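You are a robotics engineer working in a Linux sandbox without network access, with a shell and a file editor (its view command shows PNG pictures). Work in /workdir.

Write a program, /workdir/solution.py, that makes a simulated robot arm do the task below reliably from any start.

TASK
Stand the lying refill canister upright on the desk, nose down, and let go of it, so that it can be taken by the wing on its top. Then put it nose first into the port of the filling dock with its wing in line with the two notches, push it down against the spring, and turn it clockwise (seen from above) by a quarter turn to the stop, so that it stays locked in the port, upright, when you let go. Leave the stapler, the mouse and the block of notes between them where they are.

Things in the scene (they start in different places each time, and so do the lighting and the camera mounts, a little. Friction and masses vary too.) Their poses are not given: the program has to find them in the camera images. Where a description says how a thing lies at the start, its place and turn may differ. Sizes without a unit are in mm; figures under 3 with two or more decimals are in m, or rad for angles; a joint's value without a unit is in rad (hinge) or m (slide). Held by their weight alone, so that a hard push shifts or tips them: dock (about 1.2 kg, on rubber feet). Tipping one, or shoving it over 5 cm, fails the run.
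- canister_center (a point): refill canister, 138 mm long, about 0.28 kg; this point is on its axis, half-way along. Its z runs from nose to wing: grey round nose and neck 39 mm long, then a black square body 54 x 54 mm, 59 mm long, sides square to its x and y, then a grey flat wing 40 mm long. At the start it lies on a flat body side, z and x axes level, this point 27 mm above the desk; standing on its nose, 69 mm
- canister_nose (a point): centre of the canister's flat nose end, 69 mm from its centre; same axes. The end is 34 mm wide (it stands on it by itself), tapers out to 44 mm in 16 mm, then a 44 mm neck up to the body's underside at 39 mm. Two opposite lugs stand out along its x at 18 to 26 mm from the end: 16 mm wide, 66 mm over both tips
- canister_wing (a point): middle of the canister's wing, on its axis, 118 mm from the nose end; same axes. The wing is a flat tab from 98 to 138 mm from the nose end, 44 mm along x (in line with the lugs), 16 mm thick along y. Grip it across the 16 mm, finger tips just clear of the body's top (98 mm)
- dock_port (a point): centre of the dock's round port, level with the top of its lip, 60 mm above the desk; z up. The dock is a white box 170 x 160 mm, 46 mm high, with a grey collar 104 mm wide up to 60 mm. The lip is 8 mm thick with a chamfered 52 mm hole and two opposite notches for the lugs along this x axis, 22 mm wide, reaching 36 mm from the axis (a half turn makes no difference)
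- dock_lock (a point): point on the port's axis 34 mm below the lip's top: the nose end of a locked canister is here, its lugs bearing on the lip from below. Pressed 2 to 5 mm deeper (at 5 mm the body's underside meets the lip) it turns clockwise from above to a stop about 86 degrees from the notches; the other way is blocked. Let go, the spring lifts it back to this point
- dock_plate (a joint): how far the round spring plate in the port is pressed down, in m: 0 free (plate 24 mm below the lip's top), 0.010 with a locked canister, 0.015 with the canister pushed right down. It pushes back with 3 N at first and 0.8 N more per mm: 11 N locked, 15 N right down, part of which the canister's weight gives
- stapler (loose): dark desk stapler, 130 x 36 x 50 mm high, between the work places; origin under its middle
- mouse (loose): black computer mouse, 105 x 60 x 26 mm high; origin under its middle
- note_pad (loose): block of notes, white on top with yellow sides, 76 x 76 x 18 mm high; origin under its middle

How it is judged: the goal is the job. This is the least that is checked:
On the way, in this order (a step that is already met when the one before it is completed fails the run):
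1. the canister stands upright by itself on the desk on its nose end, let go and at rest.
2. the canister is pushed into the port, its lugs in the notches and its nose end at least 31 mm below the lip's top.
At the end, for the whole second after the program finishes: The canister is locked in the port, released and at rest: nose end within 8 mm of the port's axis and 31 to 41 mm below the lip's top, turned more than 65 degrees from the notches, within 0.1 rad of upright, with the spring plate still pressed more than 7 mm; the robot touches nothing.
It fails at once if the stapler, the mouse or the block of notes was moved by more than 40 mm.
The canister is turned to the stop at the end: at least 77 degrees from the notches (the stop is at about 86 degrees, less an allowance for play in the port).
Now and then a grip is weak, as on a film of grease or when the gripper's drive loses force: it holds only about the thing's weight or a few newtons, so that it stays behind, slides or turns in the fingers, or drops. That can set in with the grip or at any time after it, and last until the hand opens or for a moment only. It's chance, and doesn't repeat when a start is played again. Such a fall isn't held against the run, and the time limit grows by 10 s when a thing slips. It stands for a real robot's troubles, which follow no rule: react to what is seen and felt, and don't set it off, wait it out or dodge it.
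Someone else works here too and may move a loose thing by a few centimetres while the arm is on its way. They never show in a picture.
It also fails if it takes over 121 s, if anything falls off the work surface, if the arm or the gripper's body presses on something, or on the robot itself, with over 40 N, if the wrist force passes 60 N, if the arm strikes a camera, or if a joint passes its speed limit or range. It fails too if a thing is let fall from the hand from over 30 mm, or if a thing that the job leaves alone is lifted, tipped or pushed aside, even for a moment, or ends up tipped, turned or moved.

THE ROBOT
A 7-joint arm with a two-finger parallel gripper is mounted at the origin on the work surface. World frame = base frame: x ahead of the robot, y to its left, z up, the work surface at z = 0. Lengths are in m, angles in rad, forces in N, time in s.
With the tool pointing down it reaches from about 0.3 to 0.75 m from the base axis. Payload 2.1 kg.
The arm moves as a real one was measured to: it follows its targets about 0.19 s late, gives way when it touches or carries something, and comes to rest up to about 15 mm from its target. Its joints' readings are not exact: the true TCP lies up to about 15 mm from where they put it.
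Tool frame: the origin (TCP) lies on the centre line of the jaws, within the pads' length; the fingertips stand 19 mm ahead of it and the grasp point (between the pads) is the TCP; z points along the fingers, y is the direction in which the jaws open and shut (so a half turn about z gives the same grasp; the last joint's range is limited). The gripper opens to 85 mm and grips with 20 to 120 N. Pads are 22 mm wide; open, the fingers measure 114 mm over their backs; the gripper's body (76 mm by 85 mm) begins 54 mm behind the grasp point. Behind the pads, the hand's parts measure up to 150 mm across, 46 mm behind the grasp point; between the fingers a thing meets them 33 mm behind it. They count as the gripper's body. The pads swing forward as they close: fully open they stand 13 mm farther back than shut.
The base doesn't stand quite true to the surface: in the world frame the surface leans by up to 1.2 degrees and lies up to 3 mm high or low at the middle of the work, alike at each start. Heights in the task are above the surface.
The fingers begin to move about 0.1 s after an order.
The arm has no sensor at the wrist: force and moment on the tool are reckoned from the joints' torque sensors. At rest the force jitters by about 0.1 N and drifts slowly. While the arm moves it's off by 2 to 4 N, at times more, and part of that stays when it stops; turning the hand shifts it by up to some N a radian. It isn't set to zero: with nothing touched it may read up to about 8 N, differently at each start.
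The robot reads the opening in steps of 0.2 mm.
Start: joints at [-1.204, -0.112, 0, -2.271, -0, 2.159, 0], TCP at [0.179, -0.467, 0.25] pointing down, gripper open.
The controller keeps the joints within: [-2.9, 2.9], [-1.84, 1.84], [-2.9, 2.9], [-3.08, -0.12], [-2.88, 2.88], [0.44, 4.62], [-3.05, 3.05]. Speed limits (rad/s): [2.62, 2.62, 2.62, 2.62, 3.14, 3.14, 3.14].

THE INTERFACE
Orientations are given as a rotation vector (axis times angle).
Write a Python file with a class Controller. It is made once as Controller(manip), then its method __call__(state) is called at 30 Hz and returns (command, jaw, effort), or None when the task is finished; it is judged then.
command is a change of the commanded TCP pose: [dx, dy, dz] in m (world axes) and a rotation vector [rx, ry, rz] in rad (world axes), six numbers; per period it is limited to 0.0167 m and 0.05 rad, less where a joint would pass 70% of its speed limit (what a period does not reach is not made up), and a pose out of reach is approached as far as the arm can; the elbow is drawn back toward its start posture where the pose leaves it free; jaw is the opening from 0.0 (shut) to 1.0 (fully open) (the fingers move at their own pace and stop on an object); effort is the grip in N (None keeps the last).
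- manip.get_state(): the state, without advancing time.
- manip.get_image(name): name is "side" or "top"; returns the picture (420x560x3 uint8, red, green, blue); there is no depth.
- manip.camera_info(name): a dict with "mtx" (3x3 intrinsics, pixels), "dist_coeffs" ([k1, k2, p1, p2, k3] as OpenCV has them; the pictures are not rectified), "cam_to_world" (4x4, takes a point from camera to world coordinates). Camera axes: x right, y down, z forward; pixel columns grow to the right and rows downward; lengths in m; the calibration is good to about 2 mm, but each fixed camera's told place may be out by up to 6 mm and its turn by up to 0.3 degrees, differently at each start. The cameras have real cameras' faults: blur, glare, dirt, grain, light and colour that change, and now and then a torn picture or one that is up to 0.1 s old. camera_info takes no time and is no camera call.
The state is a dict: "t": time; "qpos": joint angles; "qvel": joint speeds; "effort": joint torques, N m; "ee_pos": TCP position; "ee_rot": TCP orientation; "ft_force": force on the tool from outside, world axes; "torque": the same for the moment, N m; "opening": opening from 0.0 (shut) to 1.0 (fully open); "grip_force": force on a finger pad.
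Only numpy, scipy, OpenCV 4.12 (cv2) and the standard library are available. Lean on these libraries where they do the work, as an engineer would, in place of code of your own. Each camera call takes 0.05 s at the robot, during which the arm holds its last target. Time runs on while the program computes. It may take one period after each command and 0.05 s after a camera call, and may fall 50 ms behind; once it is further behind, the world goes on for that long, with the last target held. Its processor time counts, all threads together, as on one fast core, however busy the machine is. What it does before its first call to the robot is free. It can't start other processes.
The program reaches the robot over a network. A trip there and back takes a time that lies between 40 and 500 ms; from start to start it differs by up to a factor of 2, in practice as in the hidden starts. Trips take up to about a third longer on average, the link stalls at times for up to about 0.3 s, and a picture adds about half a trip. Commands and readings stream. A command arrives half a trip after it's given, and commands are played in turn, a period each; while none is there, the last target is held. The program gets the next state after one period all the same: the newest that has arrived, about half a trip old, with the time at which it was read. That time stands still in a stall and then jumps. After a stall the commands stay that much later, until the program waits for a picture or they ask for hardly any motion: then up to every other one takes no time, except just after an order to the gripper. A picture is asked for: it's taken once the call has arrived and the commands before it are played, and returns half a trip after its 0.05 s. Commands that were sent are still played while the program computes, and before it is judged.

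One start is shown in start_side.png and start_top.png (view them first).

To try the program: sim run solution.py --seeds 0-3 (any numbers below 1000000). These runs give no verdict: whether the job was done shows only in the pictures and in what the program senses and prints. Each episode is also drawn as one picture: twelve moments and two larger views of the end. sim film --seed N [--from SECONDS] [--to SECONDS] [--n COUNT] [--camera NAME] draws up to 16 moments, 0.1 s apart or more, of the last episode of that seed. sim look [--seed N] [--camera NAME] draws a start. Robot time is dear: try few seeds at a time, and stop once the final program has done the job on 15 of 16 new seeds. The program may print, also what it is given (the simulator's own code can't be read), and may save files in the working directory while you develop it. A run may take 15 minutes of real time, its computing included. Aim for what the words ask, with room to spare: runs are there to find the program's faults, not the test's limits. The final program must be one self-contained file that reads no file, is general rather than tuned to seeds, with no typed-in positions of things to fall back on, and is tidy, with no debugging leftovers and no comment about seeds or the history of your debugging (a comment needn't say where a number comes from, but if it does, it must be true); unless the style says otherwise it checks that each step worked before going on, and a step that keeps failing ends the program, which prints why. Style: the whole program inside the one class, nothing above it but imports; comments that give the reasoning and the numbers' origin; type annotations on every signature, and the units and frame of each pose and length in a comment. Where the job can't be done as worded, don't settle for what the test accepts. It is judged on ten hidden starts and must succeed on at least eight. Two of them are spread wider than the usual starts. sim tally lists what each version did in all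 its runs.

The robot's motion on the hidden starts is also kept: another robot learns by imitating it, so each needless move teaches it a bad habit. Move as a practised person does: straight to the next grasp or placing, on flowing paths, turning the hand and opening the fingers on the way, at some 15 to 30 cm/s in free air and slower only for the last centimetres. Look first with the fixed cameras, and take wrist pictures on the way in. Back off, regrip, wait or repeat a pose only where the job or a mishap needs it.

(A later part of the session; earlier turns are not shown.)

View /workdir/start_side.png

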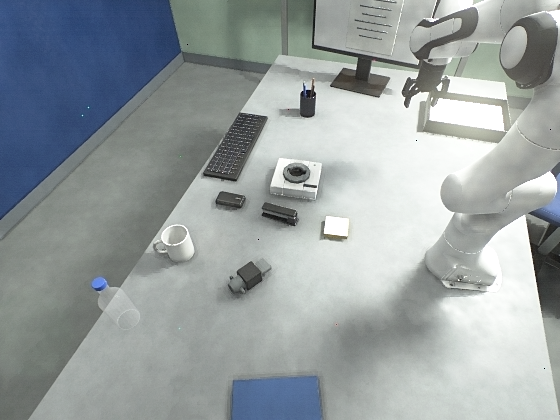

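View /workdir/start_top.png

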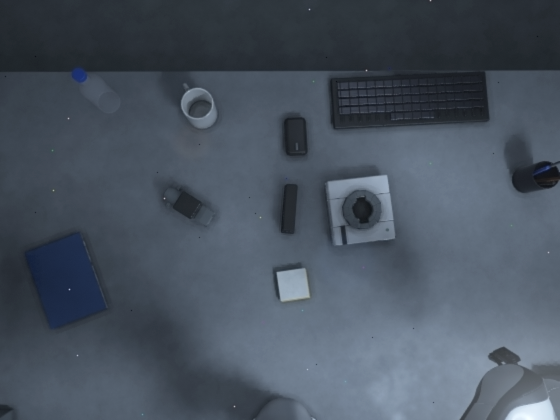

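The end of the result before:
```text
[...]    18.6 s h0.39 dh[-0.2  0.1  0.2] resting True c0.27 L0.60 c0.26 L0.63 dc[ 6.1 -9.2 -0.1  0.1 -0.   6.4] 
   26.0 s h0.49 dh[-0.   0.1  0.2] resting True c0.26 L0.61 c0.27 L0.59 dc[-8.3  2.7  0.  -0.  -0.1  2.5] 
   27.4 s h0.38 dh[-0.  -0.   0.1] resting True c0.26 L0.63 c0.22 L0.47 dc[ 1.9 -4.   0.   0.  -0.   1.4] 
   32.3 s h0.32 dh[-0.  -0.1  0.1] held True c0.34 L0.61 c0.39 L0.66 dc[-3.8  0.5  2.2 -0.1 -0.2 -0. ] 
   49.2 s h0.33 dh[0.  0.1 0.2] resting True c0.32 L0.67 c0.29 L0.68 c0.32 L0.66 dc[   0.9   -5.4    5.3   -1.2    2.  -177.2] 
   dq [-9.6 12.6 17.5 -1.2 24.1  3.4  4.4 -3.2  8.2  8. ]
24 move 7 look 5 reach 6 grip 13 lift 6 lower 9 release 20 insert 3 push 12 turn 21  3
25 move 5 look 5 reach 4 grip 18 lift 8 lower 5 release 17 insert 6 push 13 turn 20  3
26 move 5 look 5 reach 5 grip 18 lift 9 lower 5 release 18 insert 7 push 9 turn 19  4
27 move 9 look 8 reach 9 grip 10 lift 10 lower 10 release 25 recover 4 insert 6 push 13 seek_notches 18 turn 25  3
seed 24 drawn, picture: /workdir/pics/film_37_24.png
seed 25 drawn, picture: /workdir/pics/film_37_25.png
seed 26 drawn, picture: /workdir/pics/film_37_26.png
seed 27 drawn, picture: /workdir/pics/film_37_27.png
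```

```bash
cd /workdir && python3 show.py 27 6 19.5 44 | cut -c1-190
```

View /workdir/pics/film_37_27.png

View /workdir/z27.png

```text
delay 20
19.72 take_wing/reach        z120 err [-2.6  1.6 27.4  0.  -0.4 -2.3] trim [-4.7  2.4  0.6  1.1 -0.6 -1.1] F [-1.6  3.4  3.5] Tz0.09 gap48.1 g0 
19.90 take_wing/reach        z120 err [-4.7 -0.7 13.8  0.2 -0.4 -1.6] trim [-4.   2.5  1.   1.  -0.5 -0.9] F [-2.5  2.5  2.5] Tz0.08 gap48.1 g0 
20.12 take_wing/grip/hold    z120 err [-5.5 -0.   4.7  0.1 -0.2 -1.4] trim [-2.5  2.5  1.1  1.  -0.5 -0.5] F [-2.5  2.4  1.9] Tz0.06 gap48.1 g0 
20.25 take_wing/grip/hold    z120 err [-6.1  0.1  3.4  0.1 -0.  -1.4] trim [-2.5  2.5  1.1  1.  -0.5 -0.5] F [-2.5  2.2  2.1] Tz0.05 gap48.1 g0 
20.48 take_wing/grip/hold    z120 err [-6.1  0.2  3.3  0.1 -0.  -1.3] trim [-2.5  2.5  1.1  1.  -0.5 -0.5] F [-2.4  2.3  2. ] Tz0.05 gap48.1 g0 
20.70 take_wing/grip/hold    z120 err [-6.   0.3  3.4  0.2 -0.  -0.9] trim [-2.5  2.5  1.1  1.  -0.5 -0.5] F [-2.4  2.6  2.1] Tz0.06 gap43.2 g0 
20.88 take_wing/grip/hold    z120 err [-5.7  0.3  3.6  0.2 -0.1 -0.8] trim [-2.5  2.5  1.1  1.  -0.5 -0.5] F [-3.2  2.6  3.3] Tz0.01 gap17.5 g6 
20.98 carry/lift             z120 err [-5.1  0.4  3.7  0.3 -0.1 -0.8] trim [-2.3  2.3  1.3  1.  -0.5 -0.4] F [-2.8  2.4 -0.7] Tz0.06 gap14.8 g78 
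21.16 carry/lift             z134 err [ -5.1   0.4 -10.2   0.3  -0.1  -0.8] trim [-1.4  1.4  2.5  0.6 -0.3 -0.3] F [-3.1  2.   2.1] Tz0.05 gap15.8 g19 
21.27 carry/lift/lower       z140 err [ -5.2   0.4 -16.3   0.3  -0.1  -0.8] trim [-0.8  1.4  2.6  0.6 -0.3 -0.2] F [-3.3  1.9  2.1] Tz0.06 gap15.8 g9 
21.43 carry/lift/lower       z141 err [ -5.2   0.3 -16.6   0.3  -0.1  -0.8] trim [ 1.   1.9  2.6  0.7 -0.4  0.1] F [-3.4  1.8  2.8] Tz0.06 gap15.8 g9 
21.65 carry/lift/lower       z131 err [-5.   0.3 -7.   0.4 -0.1 -0.8] trim [ 1.9  2.1  2.6  0.7 -0.4  0.2] F [-3.3  2.   1.3] Tz0.08 gap15.8 g9 
21.88 carry/lift/lower       z119 err [ 0.1  1.4 10.7  0.5 -0.5 -0.8] trim [ 1.7  1.6  2.6  0.5 -0.3  0.4] F [-3.4  1.7 -1.2] Tz0.06 gap15.8 g7 
22.01 carry/lift/lower       z107 err [ 3.6  2.2 28.6  0.6 -0.7 -0.7] trim [-0.5  0.6  2.6  0.2  0.1  0.6] F [-3.9  2.  -3.1] Tz0.04 gap14.3 g83 
22.17 carry/lift/lower       z98 err [ 3.7  3.  38.5  0.7 -0.7 -0.5] trim [-1.4  0.   2.6  0.1  0.2  0.7] F [-3.8  2.  -3. ] Tz0.06 gap14.3 g83 
22.43 carry/lift/release     z98 err [ 2.8  3.  35.8  0.6 -0.5 -0.3] trim [-1.4 -0.3  2.6  0.1  0.2  0.7] F [-3.6  2.1  6.5] Tz0.05 gap14.3 g85 
22.61 carry/lift/release     z115 err [ 1.5  1.6 19.1  0.3 -0.2 -0.1] trim [-1.4 -0.3  2.6  0.1  0.2  0.7] F [-4.4  1.8 12.4] Tz0.04 gap14.3 g85 
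22.85 carry/lift/release     z131 err [ 0.5  0.2  2.5  0.1 -0.1  0.1] trim [-1.4 -0.3  2.6  0.1  0.2  0.7] F [-6.8  1.5 19.8] Tz0.03 gap14.3 g86 
22.85 arry/lift/release/hold z134 err [ 0.3 -0.  -0.3  0.  -0.   0.1] trim [-1.4 -0.3  2.6  0.1  0.2  0.7] F [-6.8  1.5 19.8] Tz0.03 gap14.3 g86 
23.11 arry/lift/release/hold z134 err [ 0.5 -0.  -0.2  0.1 -0.1  0.1] trim [-1.4 -0.3  2.6  0.1  0.2  0.7] F [-7.   1.4 18. ] Tz0.05 gap14.3 g86 
23.24 arry/lift/release/hold z134 err [ 0.5  0.  -0.   0.1 -0.1  0.1] trim [-1.4 -0.3  2.6  0.1  0.2  0.7] F [-6.3  1.4 12. ] Tz0.07 gap14.3 g86 
23.48 arry/lift/release/hold z134 err [ 0.6  0.1  0.1  0.1 -0.1  0.1] trim [-1.4 -0.3  2.6  0.1  0.2  0.7] F [-3.4  2.5  0.3] Tz0.07 gap16.8 g0 
23.52 recover/hold           z134 err [ 0.6  0.2  0.1  0.1 -0.1  0.2] trim [-1.4 -0.3  2.6  0.1  0.2  0.7] F [-3.4  2.4  1.3] Tz0.07 gap21.4 g0 
23.74 recover/hold           z134 err [ 0.7  0.7  0.3  0.1 -0.1  0.2] trim [-1.4 -0.3  2.6  0.1  0.2  0.7] F [-3.3  2.3  0.5] Tz0.07 gap54.6 g0 
23.89 recover/hold           z134 err [ 0.7  0.8  0.3  0.1 -0.1  0.2] trim [-1.4 -0.3  2.6  0.1  0.2  0.7] F [-3.2  2.3  0.5] Tz0.08 gap75.8 g0 
24.13 recover/hold           z134 err [ 0.7  0.8  0.3  0.2 -0.1  0.2] trim [-1.4 -0.3  2.6  0.1  0.2  0.7] F [-3.4  2.2  0.4] Tz0.04 gap85.0 g0 
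24.30 recover/move           z134 err [ 0.  0. -0.  0.  0.  0.] trim [-1.9 -1.   2.1 -0.1  0.3  0.4] F [-3.4  2.2  0.5] Tz0.07 gap85.0 g0 
24.54 recover/move           z142 err [-0.   0.  -7.7  0.   0.   0. ] trim [-1.2 -0.6  1.3 -0.   0.2  0.3] F [-3.3  2.2  0.5] Tz0.05 gap85.0 g0 
24.74 recover/move           z173 err [ -0.    0.1 -38.8   0.    0.   -0. ] trim [-0.7 -0.4  0.8 -0.   0.1  0.2] F [-3.3  2.3  0.4] Tz0.06 gap85.0 g0 
24.94 recover/move           z197 err [ -0.    0.1 -62.8   0.    0.   -0. ] trim [-0.4 -0.2  0.5 -0.   0.1  0.1] F [-3.4  2.2  0.5] Tz0.07 gap85.0 g0 
25.09 recover/look/hold      z200 err [  0.7   0.3 -65.    0.1  -0.1   0. ] trim [-0.3 -0.1  0.3 -0.   0.   0.1] F [-3.7  3.   0.3] Tz0.11 gap85.0 g0 
25.30 take_wing/move         z201 err [ -3.   -1.8 -53.9  -0.5   0.7  -0.1] trim [-5.9 -2.5 -0.7 -0.5  0.7 -0. ] F [-2.6  3.7 -0.7] Tz0.11 gap85.0 g0 
26.26 take_wing/move         z193 err [ 3.8  0.8  8.2  0.4 -0.4 -0.7] trim [-3.5 -1.5 -0.4 -0.3  0.4 -0. ] F [-1.9  1.6  0.7] Tz0.04 gap85.0 g0 
26.48 take_wing/move         z169 err [10.2  0.1 32.4  1.3 -1.3 -2.1] trim [-2.2 -0.9 -0.3 -0.2  0.3 -0. ] F [-1.9  1.6  0.8] Tz0.07 gap85.0 g0 
26.63 take_wing/move         z162 err [10.4  0.1 38.9  1.4 -1.3 -2.2] trim [-1.3 -0.6 -0.2 -0.1  0.2 -0. ] F [-1.9  1.6  0.7] Tz0.05 gap85.0 g0 
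26.63 g/look_again/look/hold z162 err [10.4  0.1 38.9  1.4 -1.3 -2.2] trim [-1.3 -0.6 -0.2 -0.1  0.2 -0. ] F [-1.9  1.6  0.7] Tz0.05 gap85.0 g0 
26.87 take_wing/reach        z164 err [12.3 -1.  36.   1.2 -2.3 -1.2] trim [ 1.2 -1.8 -1.5 -0.3 -1.   0.9] F [-1.7  1.   2.6] Tz0.05 gap85.0 g0 
27.73 take_wing/reach        z161 err [-1.1  1.3  3.4  0.   0.1 -0.2] trim [ 1.2 -1.9 -1.5 -0.3 -1.   0.9] F [-1.8  4.3  3.4] Tz0.11 gap85.0 g0 
27.93 take_wing/reach        z146 err [-4.1  4.4 18.1  0.1  0.9 -1.8] trim [ 1.1 -1.9 -1.6 -0.3 -1.   0.9] F [-1.8  4.2  3.3] Tz0.11 gap85.0 g0 
28.12 take_wing/reach        z128 err [-4.9  5.2 35.9  0.1  1.2 -2.3] trim [ 1.1 -1.9 -1.6 -0.3 -1.   0.9] F [-1.9  4.1  3.3] Tz0.10 gap68.2 g0 
28.30 take_wing/reach        z121 err [-3.4  4.8 43.1  0.1  0.9 -2. ] trim [ 0.8 -1.9 -1.8 -0.3 -0.9  0.8] F [-2.4  4.2  3.1] Tz0.12 gap48.1 g0 
28.39 take_wing/reach        z120 err [-1.3  3.8 40.8  0.1  0.4 -1.5] trim [ 0.  -2.1 -2.6 -0.3 -0.7  0.6] F [-2.7  4.7  3. ] Tz0.12 gap48.1 g0 
28.75 take_wing/reach        z120 err [ 0.  -0.2 10.  -0.  -0.2 -0.2] trim [-0.1 -2.2 -2.6 -0.3 -0.6  0.7] F [-2.3  3.6  2.3] Tz0.11 gap48.1 g0 
28.78 take_wing/grip/hold    z120 err [-0.1 -0.3  7.9 -0.  -0.2 -0.2] trim [-0.1 -2.2 -2.6 -0.3 -0.6  0.7] F [-1.7  3.2  2.3] Tz0.11 gap48.1 g0 
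28.98 take_wing/grip/hold    z120 err [-0.1 -0.4  2.  -0.1 -0.  -0.1] trim [-0.1 -2.2 -2.6 -0.3 -0.6  0.7] F [-2.7  3.1  2.2] Tz0.09 gap48.1 g0 
29.18 take_wing/grip/hold    z120 err [-0.3 -0.4  1.4 -0.1  0.1 -0.1] trim [-0.1 -2.2 -2.6 -0.3 -0.6  0.7] F [-2.6  3.   2.3] Tz0.09 gap48.1 g0 
29.38 take_wing/grip/hold    z120 err [-0.3 -0.4  1.4 -0.1  0.1 -0.1] trim [-0.1 -2.2 -2.6 -0.3 -0.6  0.7] F [-2.6  3.   2.3] Tz0.07 gap44.4 g0 
29.52 take_wing/grip/hold    z120 err [-0.3 -0.4  1.4 -0.1  0.1 -0.1] trim [-0.1 -2.2 -2.6 -0.3 -0.6  0.7] F [-2.5  2.9  2.2] Tz0.10 gap23.6 g0 
29.72 carry/lift             z120 err [-0.1 -0.3  1.5 -0.1  0.  -0.1] trim [-0.1 -2.  -2.1 -0.3 -0.6  0.7] F [-2.6  3.   3.3] Tz0.09 gap15.1 g78 
29.82 carry/lift             z134 err [ -0.1  -0.3 -12.4  -0.1   0.   -0.1] trim [-0.  -1.2  0.4 -0.2 -0.4  0.4] F [-2.7  3.1  3. ] Tz0.10 gap15.1 g78 
30.09 carry/lift             z180 err [ -4.5   5.6 -58.3  -0.1  -0.    0.3] trim [-0.  -0.8  1.9 -0.1 -0.2  0.2] F [-2.7  3.1  3.1] Tz0.09 gap15.1 g78 
30.32 carry/lift             z213 err [-30.2  39.4 -91.5  -0.1  -0.    3.7] trim [-0.  -0.5  2.8 -0.1 -0.1  0.1] F [-2.7  3.1  3. ] Tz0.10 gap15.1 g78 
30.51 carry/lift             z228 err [ -65.5   86.7 -105.4   -0.    -0.1    7.6] trim [-0.  -0.3  3.4 -0.  -0.1  0.1] F [-3.2  2.9 -2. ] Tz0.09 gap15.1 g78 
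30.69 carry/lift             z236 err [-100.1  135.   -99.    -0.     0.3   11.6] trim [-0.  -0.2  3.7 -0.  -0.   0.1] F [-4.1  2.6 -6.1] Tz0.06 gap15.1 g78 
30.92 carry/lift             z243 err [-118.   166.7  -51.7    0.1   -0.1   14.4] trim [-0.  -0.1  3.9 -0.  -0.   0. ] F [-3.7  3.6 -3.2] Tz0.06 gap15.1 g78 
31.08 carry/lift             z225 err [-115.9  159.    -4.     0.2   -1.1   15.3] trim [-0.  -0.1  4.  -0.  -0.   0. ] F [-3.9  5.2 -2.5] Tz0.13 gap15.1 g78 
31.27 carry/lift             z200 err [-86.3 107.3  35.9  -0.2  -1.4  11.5] trim [-0.  -0.   4.1 -0.  -0.   0. ] F [-0.9  3.1 -3.1] Tz0.12 gap15.1 g78 
31.44 look_at_held/look/hold z199 err [-57.9  65.8  41.6  -0.5  -1.3   7.9] trim [-0.  -0.   4.1 -0.  -0.   0. ] F [-3.5  1.5 -2.4] Tz0.02 gap15.1 g78 
31.65 insert                 z193 err [-17.4  18.1  50.5  -0.1  -2.3   1.9] trim [ 4.2 -0.   9.4  0.5 -1.3 -1. ] F [-3.7  1.8 -0.3] Tz0.02 gap15.1 g78 d-66.4 o29.6 a-2.9
32.62 insert                 z193 err [-0.9 -1.3  1.4 -0.  -0.1 -0. ] trim [ 3.6  0.7  9.4  0.5 -1.2 -1. ] F [-4.5  0.9 -2.4] Tz-0.04 gap15.1 g78 d-17.8 o9.3 a-0.8
32.84 insert                 z189 err [-6.6 -0.7  5.2 -0.4  0.8  0.8] trim [ 3.4  1.   9.4  0.5 -1.1 -1. ] F [-4.4  1.  -2.5] Tz-0.04 gap15.1 g78 d-17.8 o9.3 a-0.9
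32.92 insert                 z180 err [-7.3 -0.6 14.8 -0.4  0.8  0.9] trim [ 3.2  1.1  9.4  0.5 -1.1 -1. ] F [-4.5  0.9 -2.5] Tz-0.04 gap15.1 g78 d-17.8 o9.2 a-0.9
33.23 insert                 z174 err [-7.   0.4 21.  -0.2  0.7  0.9] trim [ 3.1  0.9  9.4  0.5 -1.1 -1. ] F [-4.4  0.7 -2.7] Tz-0.03 gap15.1 g78 d-17.7 o8.8 a-0.9
33.37 insert/push            z172 err [-6.1  0.8 23.1 -0.1  0.6  0.7] trim [ 3.8  0.6  9.4  0.4 -1.1 -0.9] F [-4.6  1.5 -3. ] Tz-0.02 gap15.1 g78 d-18.6 o7.6 a-0.7
33.64 insert/push            z169 err [-3.6  0.3 24.4 -0.   0.2  0.2] trim [ 5.1  0.6  9.4  0.5 -1.2 -1. ] F [-4.7  1.4 -1.6] Tz-0.03 gap15.1 g78 d-16.9 o4.2 a-0.2
33.83 insert/push            z166 err [-1.8  0.2 19.3  0.1  0.2  0.1] trim [ 5.3  0.7  9.4  0.5 -1.2 -1. ] F [-4.   2.  -0.9] Tz0.00 gap15.1 g78 d-8.8 o2.4 a-0.1
34.05 insert/push            z163 err [-1.1  0.5 15.1  0.2  0.3  0. ] trim [ 4.8  0.6  9.4  0.4 -1.3 -1. ] F [-4.6  1.4 -0.3] Tz-0.02 gap15.1 g78 d-1.6 o2.0 a-0.0
34.24 insert/push            z160 err [-0.4  0.7 17.   0.3  0.2 -0.1] trim [ 4.7  0.2  9.4  0.3 -1.3 -1. ] F [-4.6  1.3 -0.2] Tz-0.03 gap15.1 g78 d-0.5 o1.7 a0.1
34.43 insert/push            z156 err [ 0.5  0.9 19.8  0.4  0.1 -0.2] trim [ 4.8 -0.   9.4  0.2 -1.3 -1. ] F [-4.5  1.8 -0.6] Tz-0.01 gap15.1 g78 d1.2 o2.0 a0.1
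34.63 insert/push            z149 err [ 1.4  1.2 23.6  0.5  0.  -0.2] trim [ 4.3 -0.3  9.4  0.1 -1.3 -0.9] F [-4.   1.6 -0.3] Tz-0.01 gap15.1 g78 d4.2 o2.8 a0.2
34.84 insert/push            z142 err [ 2.3  1.4 27.5  0.6 -0.1 -0.2] trim [ 3.4 -0.6  9.4 -0.1 -1.3 -0.9] F [-3.8  1.5 -0.9] Tz-0.00 gap15.1 g78 d7.3 o3.7 a0.2
35.03 insert/push            z134 err [ 2.6  1.5 32.4  0.7 -0.1 -0.3] trim [ 2.7 -1.   9.4 -0.2 -1.3 -0.8] F [-3.   2.3 -1.3] Tz0.01 gap15.1 g78 d10.1 o4.1 a0.3
35.25 insert/push            z126 err [ 1.9  1.3 35.   0.7 -0.1 -0.3] trim [ 2.4 -1.3  9.4 -0.4 -1.2 -0.7] F [-2.6  1.9 -0.7] Tz0.05 gap15.1 g78 d15.4 o3.6 a0.3
35.44 insert/push            z125 err [ 1.6  1.1 34.2  0.7 -0.1 -0.3] trim [ 2.4 -1.3  9.4 -0.4 -1.2 -0.7] F [-4.6  2.7  5.3] Tz0.06 gap15.1 g79 d17.0 o3.1 a0.3
35.48 insert/seek_notches    z125 err [ 1.6  1.1 34.1  0.7 -0.1 -0.3] trim [ 2.4 -1.3  9.4 -0.4 -1.2 -0.7] F [-5.   2.8  6.5] Tz0.08 gap15.1 g79 d17.9 o3.1 a0.2
35.67 insert/seek_notches    z137 err [ 4.3  2.6 22.3  0.6 -0.1 -5.3] trim [ 2.4 -1.3  9.4 -0.4 -1.2 -0.7] F [-6.5  3.1 11.6] Tz0.10 gap15.1 g80 d18.1 o3.1 a0.2
35.87 insert/seek_notches    z149 err [ 6.8  4.3 10.5  0.4 -0.2 -1.8] trim [ 2.4 -1.3  9.4 -0.4 -1.2 -0.7] F [-7.4  3.6 15.5] Tz0.09 gap15.1 g80 d18.4 o3.0 a0.1
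36.05 insert/seek_notches    z149 err [ 7.1  4.7 10.4  0.3 -0.3  4.4] trim [ 2.4 -1.3  9.4 -0.4 -1.2 -0.7] F [-7.2  3.8 16.3] Tz0.11 gap15.1 g81 d18.5 o2.9 a0.1
36.12 insert/seek_notches    z149 err [ 7.2  4.8 10.4  0.3 -0.3  3.2] trim [ 2.4 -1.3  9.4 -0.4 -1.2 -0.7] F [-6.8  3.9 15.8] Tz0.11 gap15.1 g80 d18.5 o2.9 a0.0
36.46 insert/seek_notches    z149 err [ 7.1  4.3 10.9  0.2 -0.4 -0.9] trim [ 2.4 -1.3  9.4 -0.4 -1.2 -0.7] F [-2.8  5.1  5.3] Tz0.05 gap15.1 g79 d18.0 o2.0 a-2.5
36.67 insert/seek_notches    z149 err [ 7.1  4.4 10.9  0.2 -0.3 -4. ] trim [ 2.4 -1.3  9.4 -0.4 -1.2 -0.7] F [-1.4  4.9  3.2] Tz0.10 gap15.1 g78 d18.0 o1.9 a-0.4
36.88 insert/seek_notches    z149 err [ 4.   7.3 10.9  0.1 -0.3 -1.7] trim [ 2.4 -1.3  9.4 -0.4 -1.2 -0.7] F [-2.5  4.8  3.7] Tz0.06 gap15.1 g79 d18.0 o2.1 a3.6
37.06 insert/seek_notches    z149 err [-0.4  8.1 10.9  0.1 -0.3  1.8] trim [ 2.4 -1.3  9.4 -0.4 -1.2 -0.7] F [-2.5  3.5  4.1] Tz-0.00 gap15.1 g79 d18.0 o2.1 a3.2
37.27 insert/seek_notches    z149 err [-5.4  5.1 10.9  0.2 -0.3  1.2] trim [ 2.4 -1.3  9.4 -0.4 -1.2 -0.7] F [-1.7  4.2  4.1] Tz0.05 gap15.1 g79 d18.0 o0.7 a-1.4
37.47 insert/seek_notches    z149 err [-8.1  0.5 10.9  0.3 -0.3 -2.9] trim [ 2.4 -1.3  9.4 -0.4 -1.2 -0.7] F [-1.5  4.8  3.1] Tz0.08 gap15.1 g79 d17.9 o0.6 a-2.3
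37.53 insert/seek_notches    z149 err [-7.7 -4.2 10.9  0.2 -0.3 -0.1] trim [ 2.4 -1.3  9.4 -0.4 -1.2 -0.7] F [-1.4  5.5  2.9] Tz0.09 gap15.1 g78 d17.9 o0.5 a-1.5
37.87 insert/seek_notches    z149 err [-4.5 -8.1 11.   0.2 -0.3  0.9] trim [ 2.4 -1.3  9.4 -0.4 -1.2 -0.7] F [-1.5  3.9  1.8] Tz0.06 gap15.1 g78 d17.9 o0.5 a3.7
38.05 insert/seek_notches    z149 err [ 0.5 -9.4 11.1  0.2 -0.3  1.8] trim [ 2.4 -1.3  9.4 -0.4 -1.2 -0.7] F [-2.5  1.9  3.2] Tz-0.01 gap15.1 g78 d17.8 o0.7 a1.3
38.27 insert/seek_notches    z149 err [ 6.8 -5.5 11.1  0.1 -0.4 -1.1] trim [ 2.4 -1.3  9.4 -0.4 -1.2 -0.7] F [-2.2  0.2  2.2] Tz-0.03 gap15.1 g78 d17.8 o2.6 a-2.4
38.48 insert/seek_notches    z149 err [10.5 -0.8 11.1  0.1 -0.4 -3.8] trim [ 2.4 -1.3  9.4 -0.4 -1.2 -0.7] F [-4.2  0.3  4.9] Tz0.07 gap15.1 g79 d17.8 o3.5 a-0.5
38.68 insert/seek_notches    z149 err [10.8  5.7 11.2 -0.  -0.3 -1.7] trim [ 2.4 -1.3  9.4 -0.4 -1.2 -0.7] F [-6.4 -1.5  8.9] Tz0.05 gap15.1 g79 d17.8 o4.4 a3.7
38.87 insert/seek_notches    z149 err [ 7.2 10.3 11.  -0.1 -0.3  1.8] trim [ 2.4 -1.3  9.4 -0.4 -1.2 -0.7] F [-2.4 -0.8  5.8] Tz-0.01 gap15.1 g79 d17.9 o3.7 a3.2
39.01 insert/seek_notches    z149 err [ 2.  12.3 10.9 -0.3 -0.3 -0.3] trim [ 2.4 -1.3  9.4 -0.4 -1.2 -0.7] F [-1.4 -0.6  4.7] Tz-0.03 gap15.1 g79 d18.0 o2.9 a-0.0
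39.22 insert/seek_notches    z149 err [-4.1 10.5 10.8 -0.3 -0.5 -2.8] trim [ 2.4 -1.3  9.4 -0.4 -1.2 -0.7] F [-0.5  1.3  4.2] Tz-0.00 gap15.1 g78 d18.1 o2.0 a-2.3
39.47 insert/seek_notches    z149 err [-9.   5.2 10.8 -0.4 -0.6 -2.9] trim [ 2.4 -1.3  9.4 -0.4 -1.2 -0.7] F [-2.5  4.1  4.5] Tz0.04 gap15.1 g79 d18.2 o1.1 a1.5
39.63 insert/seek_notches    z149 err [-10.2  -1.   10.8  -0.4  -0.5   1.2] trim [ 2.4 -1.3  9.4 -0.4 -1.2 -0.7] F [-3.1  4.2  3.8] Tz0.01 gap15.1 g78 d18.2 o1.1 a3.4
39.84 insert/seek_notches    z149 err [-7.8 -7.2 10.8 -0.3 -0.6  1.9] trim [ 2.4 -1.3  9.4 -0.4 -1.2 -0.7] F [-5.7  4.8  5.5] Tz-0.08 gap15.1 g79 d18.1 o1.3 a1.0
40.06 insert/seek_notches    z149 err [ -3.  -11.3  11.   -0.1  -0.5  -1.1] trim [ 2.4 -1.3  9.4 -0.4 -1.2 -0.7] F [-5.6  4.7  5. ] Tz-0.01 gap15.1 g79 d17.9 o1.4 a-2.6
40.27 insert/seek_notches    z149 err [  4.  -10.4  11.1  -0.1  -0.5  -3.7] trim [ 2.4 -1.3  9.4 -0.4 -1.2 -0.7] F [-6.   4.6  4.2] Tz0.02 gap15.1 g79 d17.8 o1.3 a-0.5
40.43 insert/seek_notches    z149 err [10.9 -4.3 11.1 -0.2 -0.6 -0.9] trim [ 2.4 -1.3  9.4 -0.4 -1.2 -0.7] F [-6.3  1.5  3.7] Tz0.05 gap15.1 g79 d17.9 o3.6 a3.1
40.62 insert/seek_notches    z149 err [13.1  2.3 11.1 -0.2 -0.6  1.4] trim [ 2.4 -1.3  9.4 -0.4 -1.2 -0.7] F [-7.1  0.1  4. ] Tz0.01 gap15.1 g79 d17.8 o3.9 a3.6
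40.81 insert/seek_notches    z149 err [11.4  9.2 11.  -0.4 -0.6 -0.4] trim [ 2.4 -1.3  9.4 -0.4 -1.2 -0.7] F [-6.2  0.3  3.2] Tz-0.02 gap15.1 g79 d17.9 o3.6 a-0.1
41.02 insert/seek_notches    z149 err [ 5.5 13.9 10.9 -0.5 -0.5 -2.9] trim [ 2.4 -1.3  9.4 -0.4 -1.2 -0.7] F [-2.9  1.   2.6] Tz0.02 gap15.1 g79 d18.0 o3.0 a-2.2
41.27 insert/seek_notches    z149 err [-2.8 14.7 10.7 -0.5 -0.6 -3.1] trim [ 2.4 -1.3  9.4 -0.4 -1.2 -0.7] F [0.2 3.5 1.7] Tz0.09 gap15.1 g78 d18.3 o2.5 a1.9
41.48 insert/seek_notches    z149 err [-10.2   8.6  10.6  -0.7  -0.6   1.1] trim [ 2.4 -1.3  9.4 -0.4 -1.2 -0.7] F [-1.7  5.9  2.5] Tz0.10 gap15.1 g78 d18.4 o0.6 a3.6
41.67 insert/seek_notches    z149 err [-13.7   1.   10.6  -0.6  -0.7   2.6] trim [ 2.4 -1.3  9.4 -0.4 -1.2 -0.7] F [-6.2  9.2  3.1] Tz0.04 gap15.1 g79 d18.3 o2.0 a0.3
41.85 insert/seek_notches    z149 err [-13.6  -6.5   9.7  -0.4  -0.6  -0.9] trim [ 2.4 -1.3  9.4 -0.4 -1.2 -0.7] F [-3.2  9.3  0.6] Tz0.03 gap15.1 g78 d19.3 o2.6 a-2.9
42.05 insert/seek_notches    z149 err [ -8.1 -12.    9.3  -0.2  -0.6  -2.9] trim [ 2.4 -1.3  9.4 -0.4 -1.2 -0.7] F [-3.9  8.2  0.8] Tz0.11 gap15.1 g78 d19.6 o1.7 a-1.3
42.14 insert/push            z148 err [ -5.7 -10.5   9.1  -0.1  -0.6  -3.8] trim [ 2.4 -1.3  9.4 -0.4 -1.2 -0.7] F [-5.7  8.   1.6] Tz0.11 gap15.1 g78 d20.6 o0.9 a1.0
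42.31 insert/push            z141 err [-2.3 -3.2 12.9 -0.  -0.2 -4.5] trim [ 2.4 -1.3  9.4 -0.4 -1.2 -0.7] F [-6.7  5.3  1.5] Tz0.09 gap15.1 g78 d23.2 o0.7 a3.4
42.53 insert/push            z132 err [-0.5 -0.4 21.7 -0.   0.  -1.8] trim [ 2.4 -1.3  9.4 -0.4 -1.2 -0.7] F [-7.   2.   1.8] Tz0.03 gap15.1 g78 d23.4 o1.2 a1.4
42.74 insert/push            z123 err [ 0.2  2.9 30.7 -0.1 -0.   2.1] trim [ 2.4 -1.3  9.4 -0.4 -1.2 -0.7] F [-6.2  1.7  1.5] Tz-0.01 gap15.1 g79 d23.4 o3.0 a-2.2
42.95 insert/push            z114 err [ 0.3  3.7 39.6 -0.2  0.   2.1] trim [ 2.4 -1.3  9.4 -0.4 -1.2 -0.7] F [-5.5  2.6  2.3] Tz0.07 gap15.1 g79 d23.6 o3.4 a-2.1
43.12 insert/push            z105 err [-0.3  3.4 47.7 -0.2  0.1  1.4] trim [ 2.4 -1.3  9.4 -0.4 -1.2 -0.7] F [-2.5  3.4  3. ] Tz0.06 gap15.1 g79 d24.4 o3.0 a-1.4
43.26 insert/push            z103 err [-0.4  3.  48.  -0.2  0.   1. ] trim [ 2.4 -1.3  9.4 -0.4 -1.2 -0.7] F [-2.4  3.7  4.6] Tz0.05 gap15.1 g79 d26.5 o2.6 a-1.0
43.46 insert/push            z102 err [-0.6  2.9 44.7 -0.2 -0.1  0.6] trim [ 2.4 -1.3  9.4 -0.4 -1.2 -0.7] F [-3.3  4.3  8. ] Tz0.09 gap15.1 g79 d30.8 o2.4 a-0.6
43.74 insert/push            z101 err [-1.   2.9 40.8 -0.3 -0.2  0.4] trim [ 2.4 -1.3  9.4 -0.4 -1.2 -0.7] F [-3.6  4.1 10.6] Tz0.11 gap15.1 g80 d35.7 o2.2 a-0.4
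43.82 turn                   z101 err [-1.   2.9 39.6 -0.3 -0.2  0.4] trim [ 2.5 -1.6  9.4 -0.4 -1.2 -0.7] F [-4.   4.1 11.7] Tz0.10 gap15.1 g80 d37.1 o2.2 a-0.4
43.99 turn                   z101 err [-1.1  3.  37.8 -0.3 -0.3  3.1] trim [ 3.  -3.   9.4 -0.2 -1.1 -0.7] F [-5.4  4.8 15.5] Tz0.12 gap15.1 g81 d38.9 o2.1 a-0.4
1.1 _find_dock ['top', 'side'] True d0.53 cpu 0.20 dcan [ 0.  -0.   0.3 -0.   0.   0. ] dhand [0. 0. 0.] dq [-10.  14.  16.  -2.  17.   5.   5.] desk [-3.1  9.   8.7]
1.1 _find_resting ['top', 'side'] True c0.36 L0.69 c0.26 L0.70 c0.16 L0.39 c0.12 L0.33 c0.14 L0.55 c0.15 L0.52 cpu 0.17 dcan [496.8 112.3  23.5  89.9  -1.8  -2.5] dhand [0. 0. 0.] dq [-10.  
1.1 _fit_hand ['top', 'side'] None h0.36 cpu 0.04 dcan [ 0.3  0.5 -0.1  0.   0.   0. ] dhand [-0.3 -0.5  0.5] dq [-10.5  13.5  15.5  -1.5  17.1   5.2   5.1] desk [-3.2  8.5  7.8]
6.4 _fit_hand ['top', 'side'] None h0.42 cpu 0.06 dcan [-0.1  0.2  0.1  0.  -0.  -0. ] dhand [ 0.  -0.3 -0.3] dq [-10.7  14.   15.3  -1.5  17.4   5.7   5.1] desk [-3.1  8.5  7.8]
6.4 _find_resting ['top', 'side'] True c0.31 L0.74 c0.32 L0.73 cpu 0.12 dcan [-26.4  17.9   0.1  -0.   -0.    0.7] dhand [0.1 0.  0.1] dq [-10.6  13.9  15.3  -1.4  17.4   5.8   5.1] desk [-3
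12.9 _fit_hand ['top'] None h0.23 cpu 0.03 dcan [-1.8  1.1  0.  -0.1  0.2 -0.2] dhand [-1.8  1.7 -0.4] dq [-9.8 14.  17.1 -1.  24.5  4.4  4.9] desk [-3.1  8.4  7.7]
12.9 _find_held ['top'] True c0.48 L0.58 c0.58 L0.64 cpu 0.04 dcan [-0.1  1.4 -0.8  1.6 -0.1 -0.1] dhand [-0.1  0.  -0. ] dq [-9.8 14.  17.1 -1.  24.9  4.4  5. ] desk [-3.   8.1  7.6]
18.6 _fit_hand ['side'] None h0.39 cpu 0.03 dcan [-0.   0.  -0.1 -0.  -0.   0. ] dhand [-0.2  0.1  0.2] dq [-9.7 13.3 17.3 -1.1 24.9  3.7  4.8] desk [-3.   8.   7.6]
18.6 _find_resting ['side'] True c0.27 L0.60 c0.26 L0.63 cpu 0.05 dcan [ 6.1 -9.2 -0.1  0.1 -0.   6.4] dhand [-0.1  0.1 -0.1] dq [-9.6 13.3 17.5 -1.3 24.8  3.7  4.8] desk [-3.   8.2  7.8]
26.0 _fit_hand ['side'] None h0.49 cpu 0.02 dcan [-0.  0. -0. -0. -0.  0.] dhand [-0.   0.1  0.2] dq [-9.6 13.  17.6 -1.3 24.6  3.5  4.3] desk [-3.   8.2  7.8]
26.0 _find_resting ['side'] True c0.26 L0.61 c0.27 L0.59 cpu 0.04 dcan [-8.3  2.7  0.  -0.  -0.1  2.5] dhand [ 0.1 -0.1  0. ] dq [-9.7 12.9 17.5 -1.2 24.6  3.5  4.3] desk [-3.   8.1  7.4]
27.4 _fit_hand ['side'] None h0.38 cpu 0.03 dcan [-0.  0. -0. -0. -0.  0.] dhand [-0.  -0.   0.1] dq [-9.7 12.7 17.5 -1.2 24.6  3.4  4.3] desk [-3.1  8.   7.4]
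27.4 _find_resting ['side'] True c0.26 L0.63 c0.22 L0.47 cpu 0.04 dcan [ 1.9 -4.   0.   0.  -0.   1.4] dhand [-0.   0.1 -0. ] dq [-9.6 12.8 17.6 -1.3 24.6  3.4  4.3] desk [-3.   8.2  7.5]
32.3 _fit_hand ['side'] None h0.32 cpu 0.02 dcan [ 0.  -0.1 -0.   0.  -0.  -0. ] dhand [-0.  -0.1  0.1] dq [-9.7 12.7 17.6 -1.2 24.6  3.3  4.4] desk [-3.1  8.1  7.5]
32.3 _find_held ['side'] True c0.34 L0.61 c0.39 L0.66 cpu 0.04 dcan [-3.8  0.5  2.2 -0.1 -0.2 -0. ] dhand [-0.  -0.1  0. ] dq [-9.8 12.8 17.4 -1.1 24.4  3.2  4.4] desk [-3.2  8.1  7.8]
49.2 _fit_hand ['side'] None h0.33 cpu 0.03 dcan [ 0.1  0.3 -0.   0.  -0.   0. ] dhand [0.  0.1 0.2] dq [-9.6 12.5 17.5 -1.3 24.1  3.4  4.4] desk [-3.1  8.1  7.8]
49.2 _find_resting ['side'] True c0.32 L0.67 c0.29 L0.68 c0.32 L0.66 cpu 0.06 dcan [   0.9   -5.4    5.3   -1.2    2.  -177.2] dhand [ 0.   0.1 -0. ] dq [-9.6 12.6 17.5 -1.2 24.1  3.4  4.4]
```

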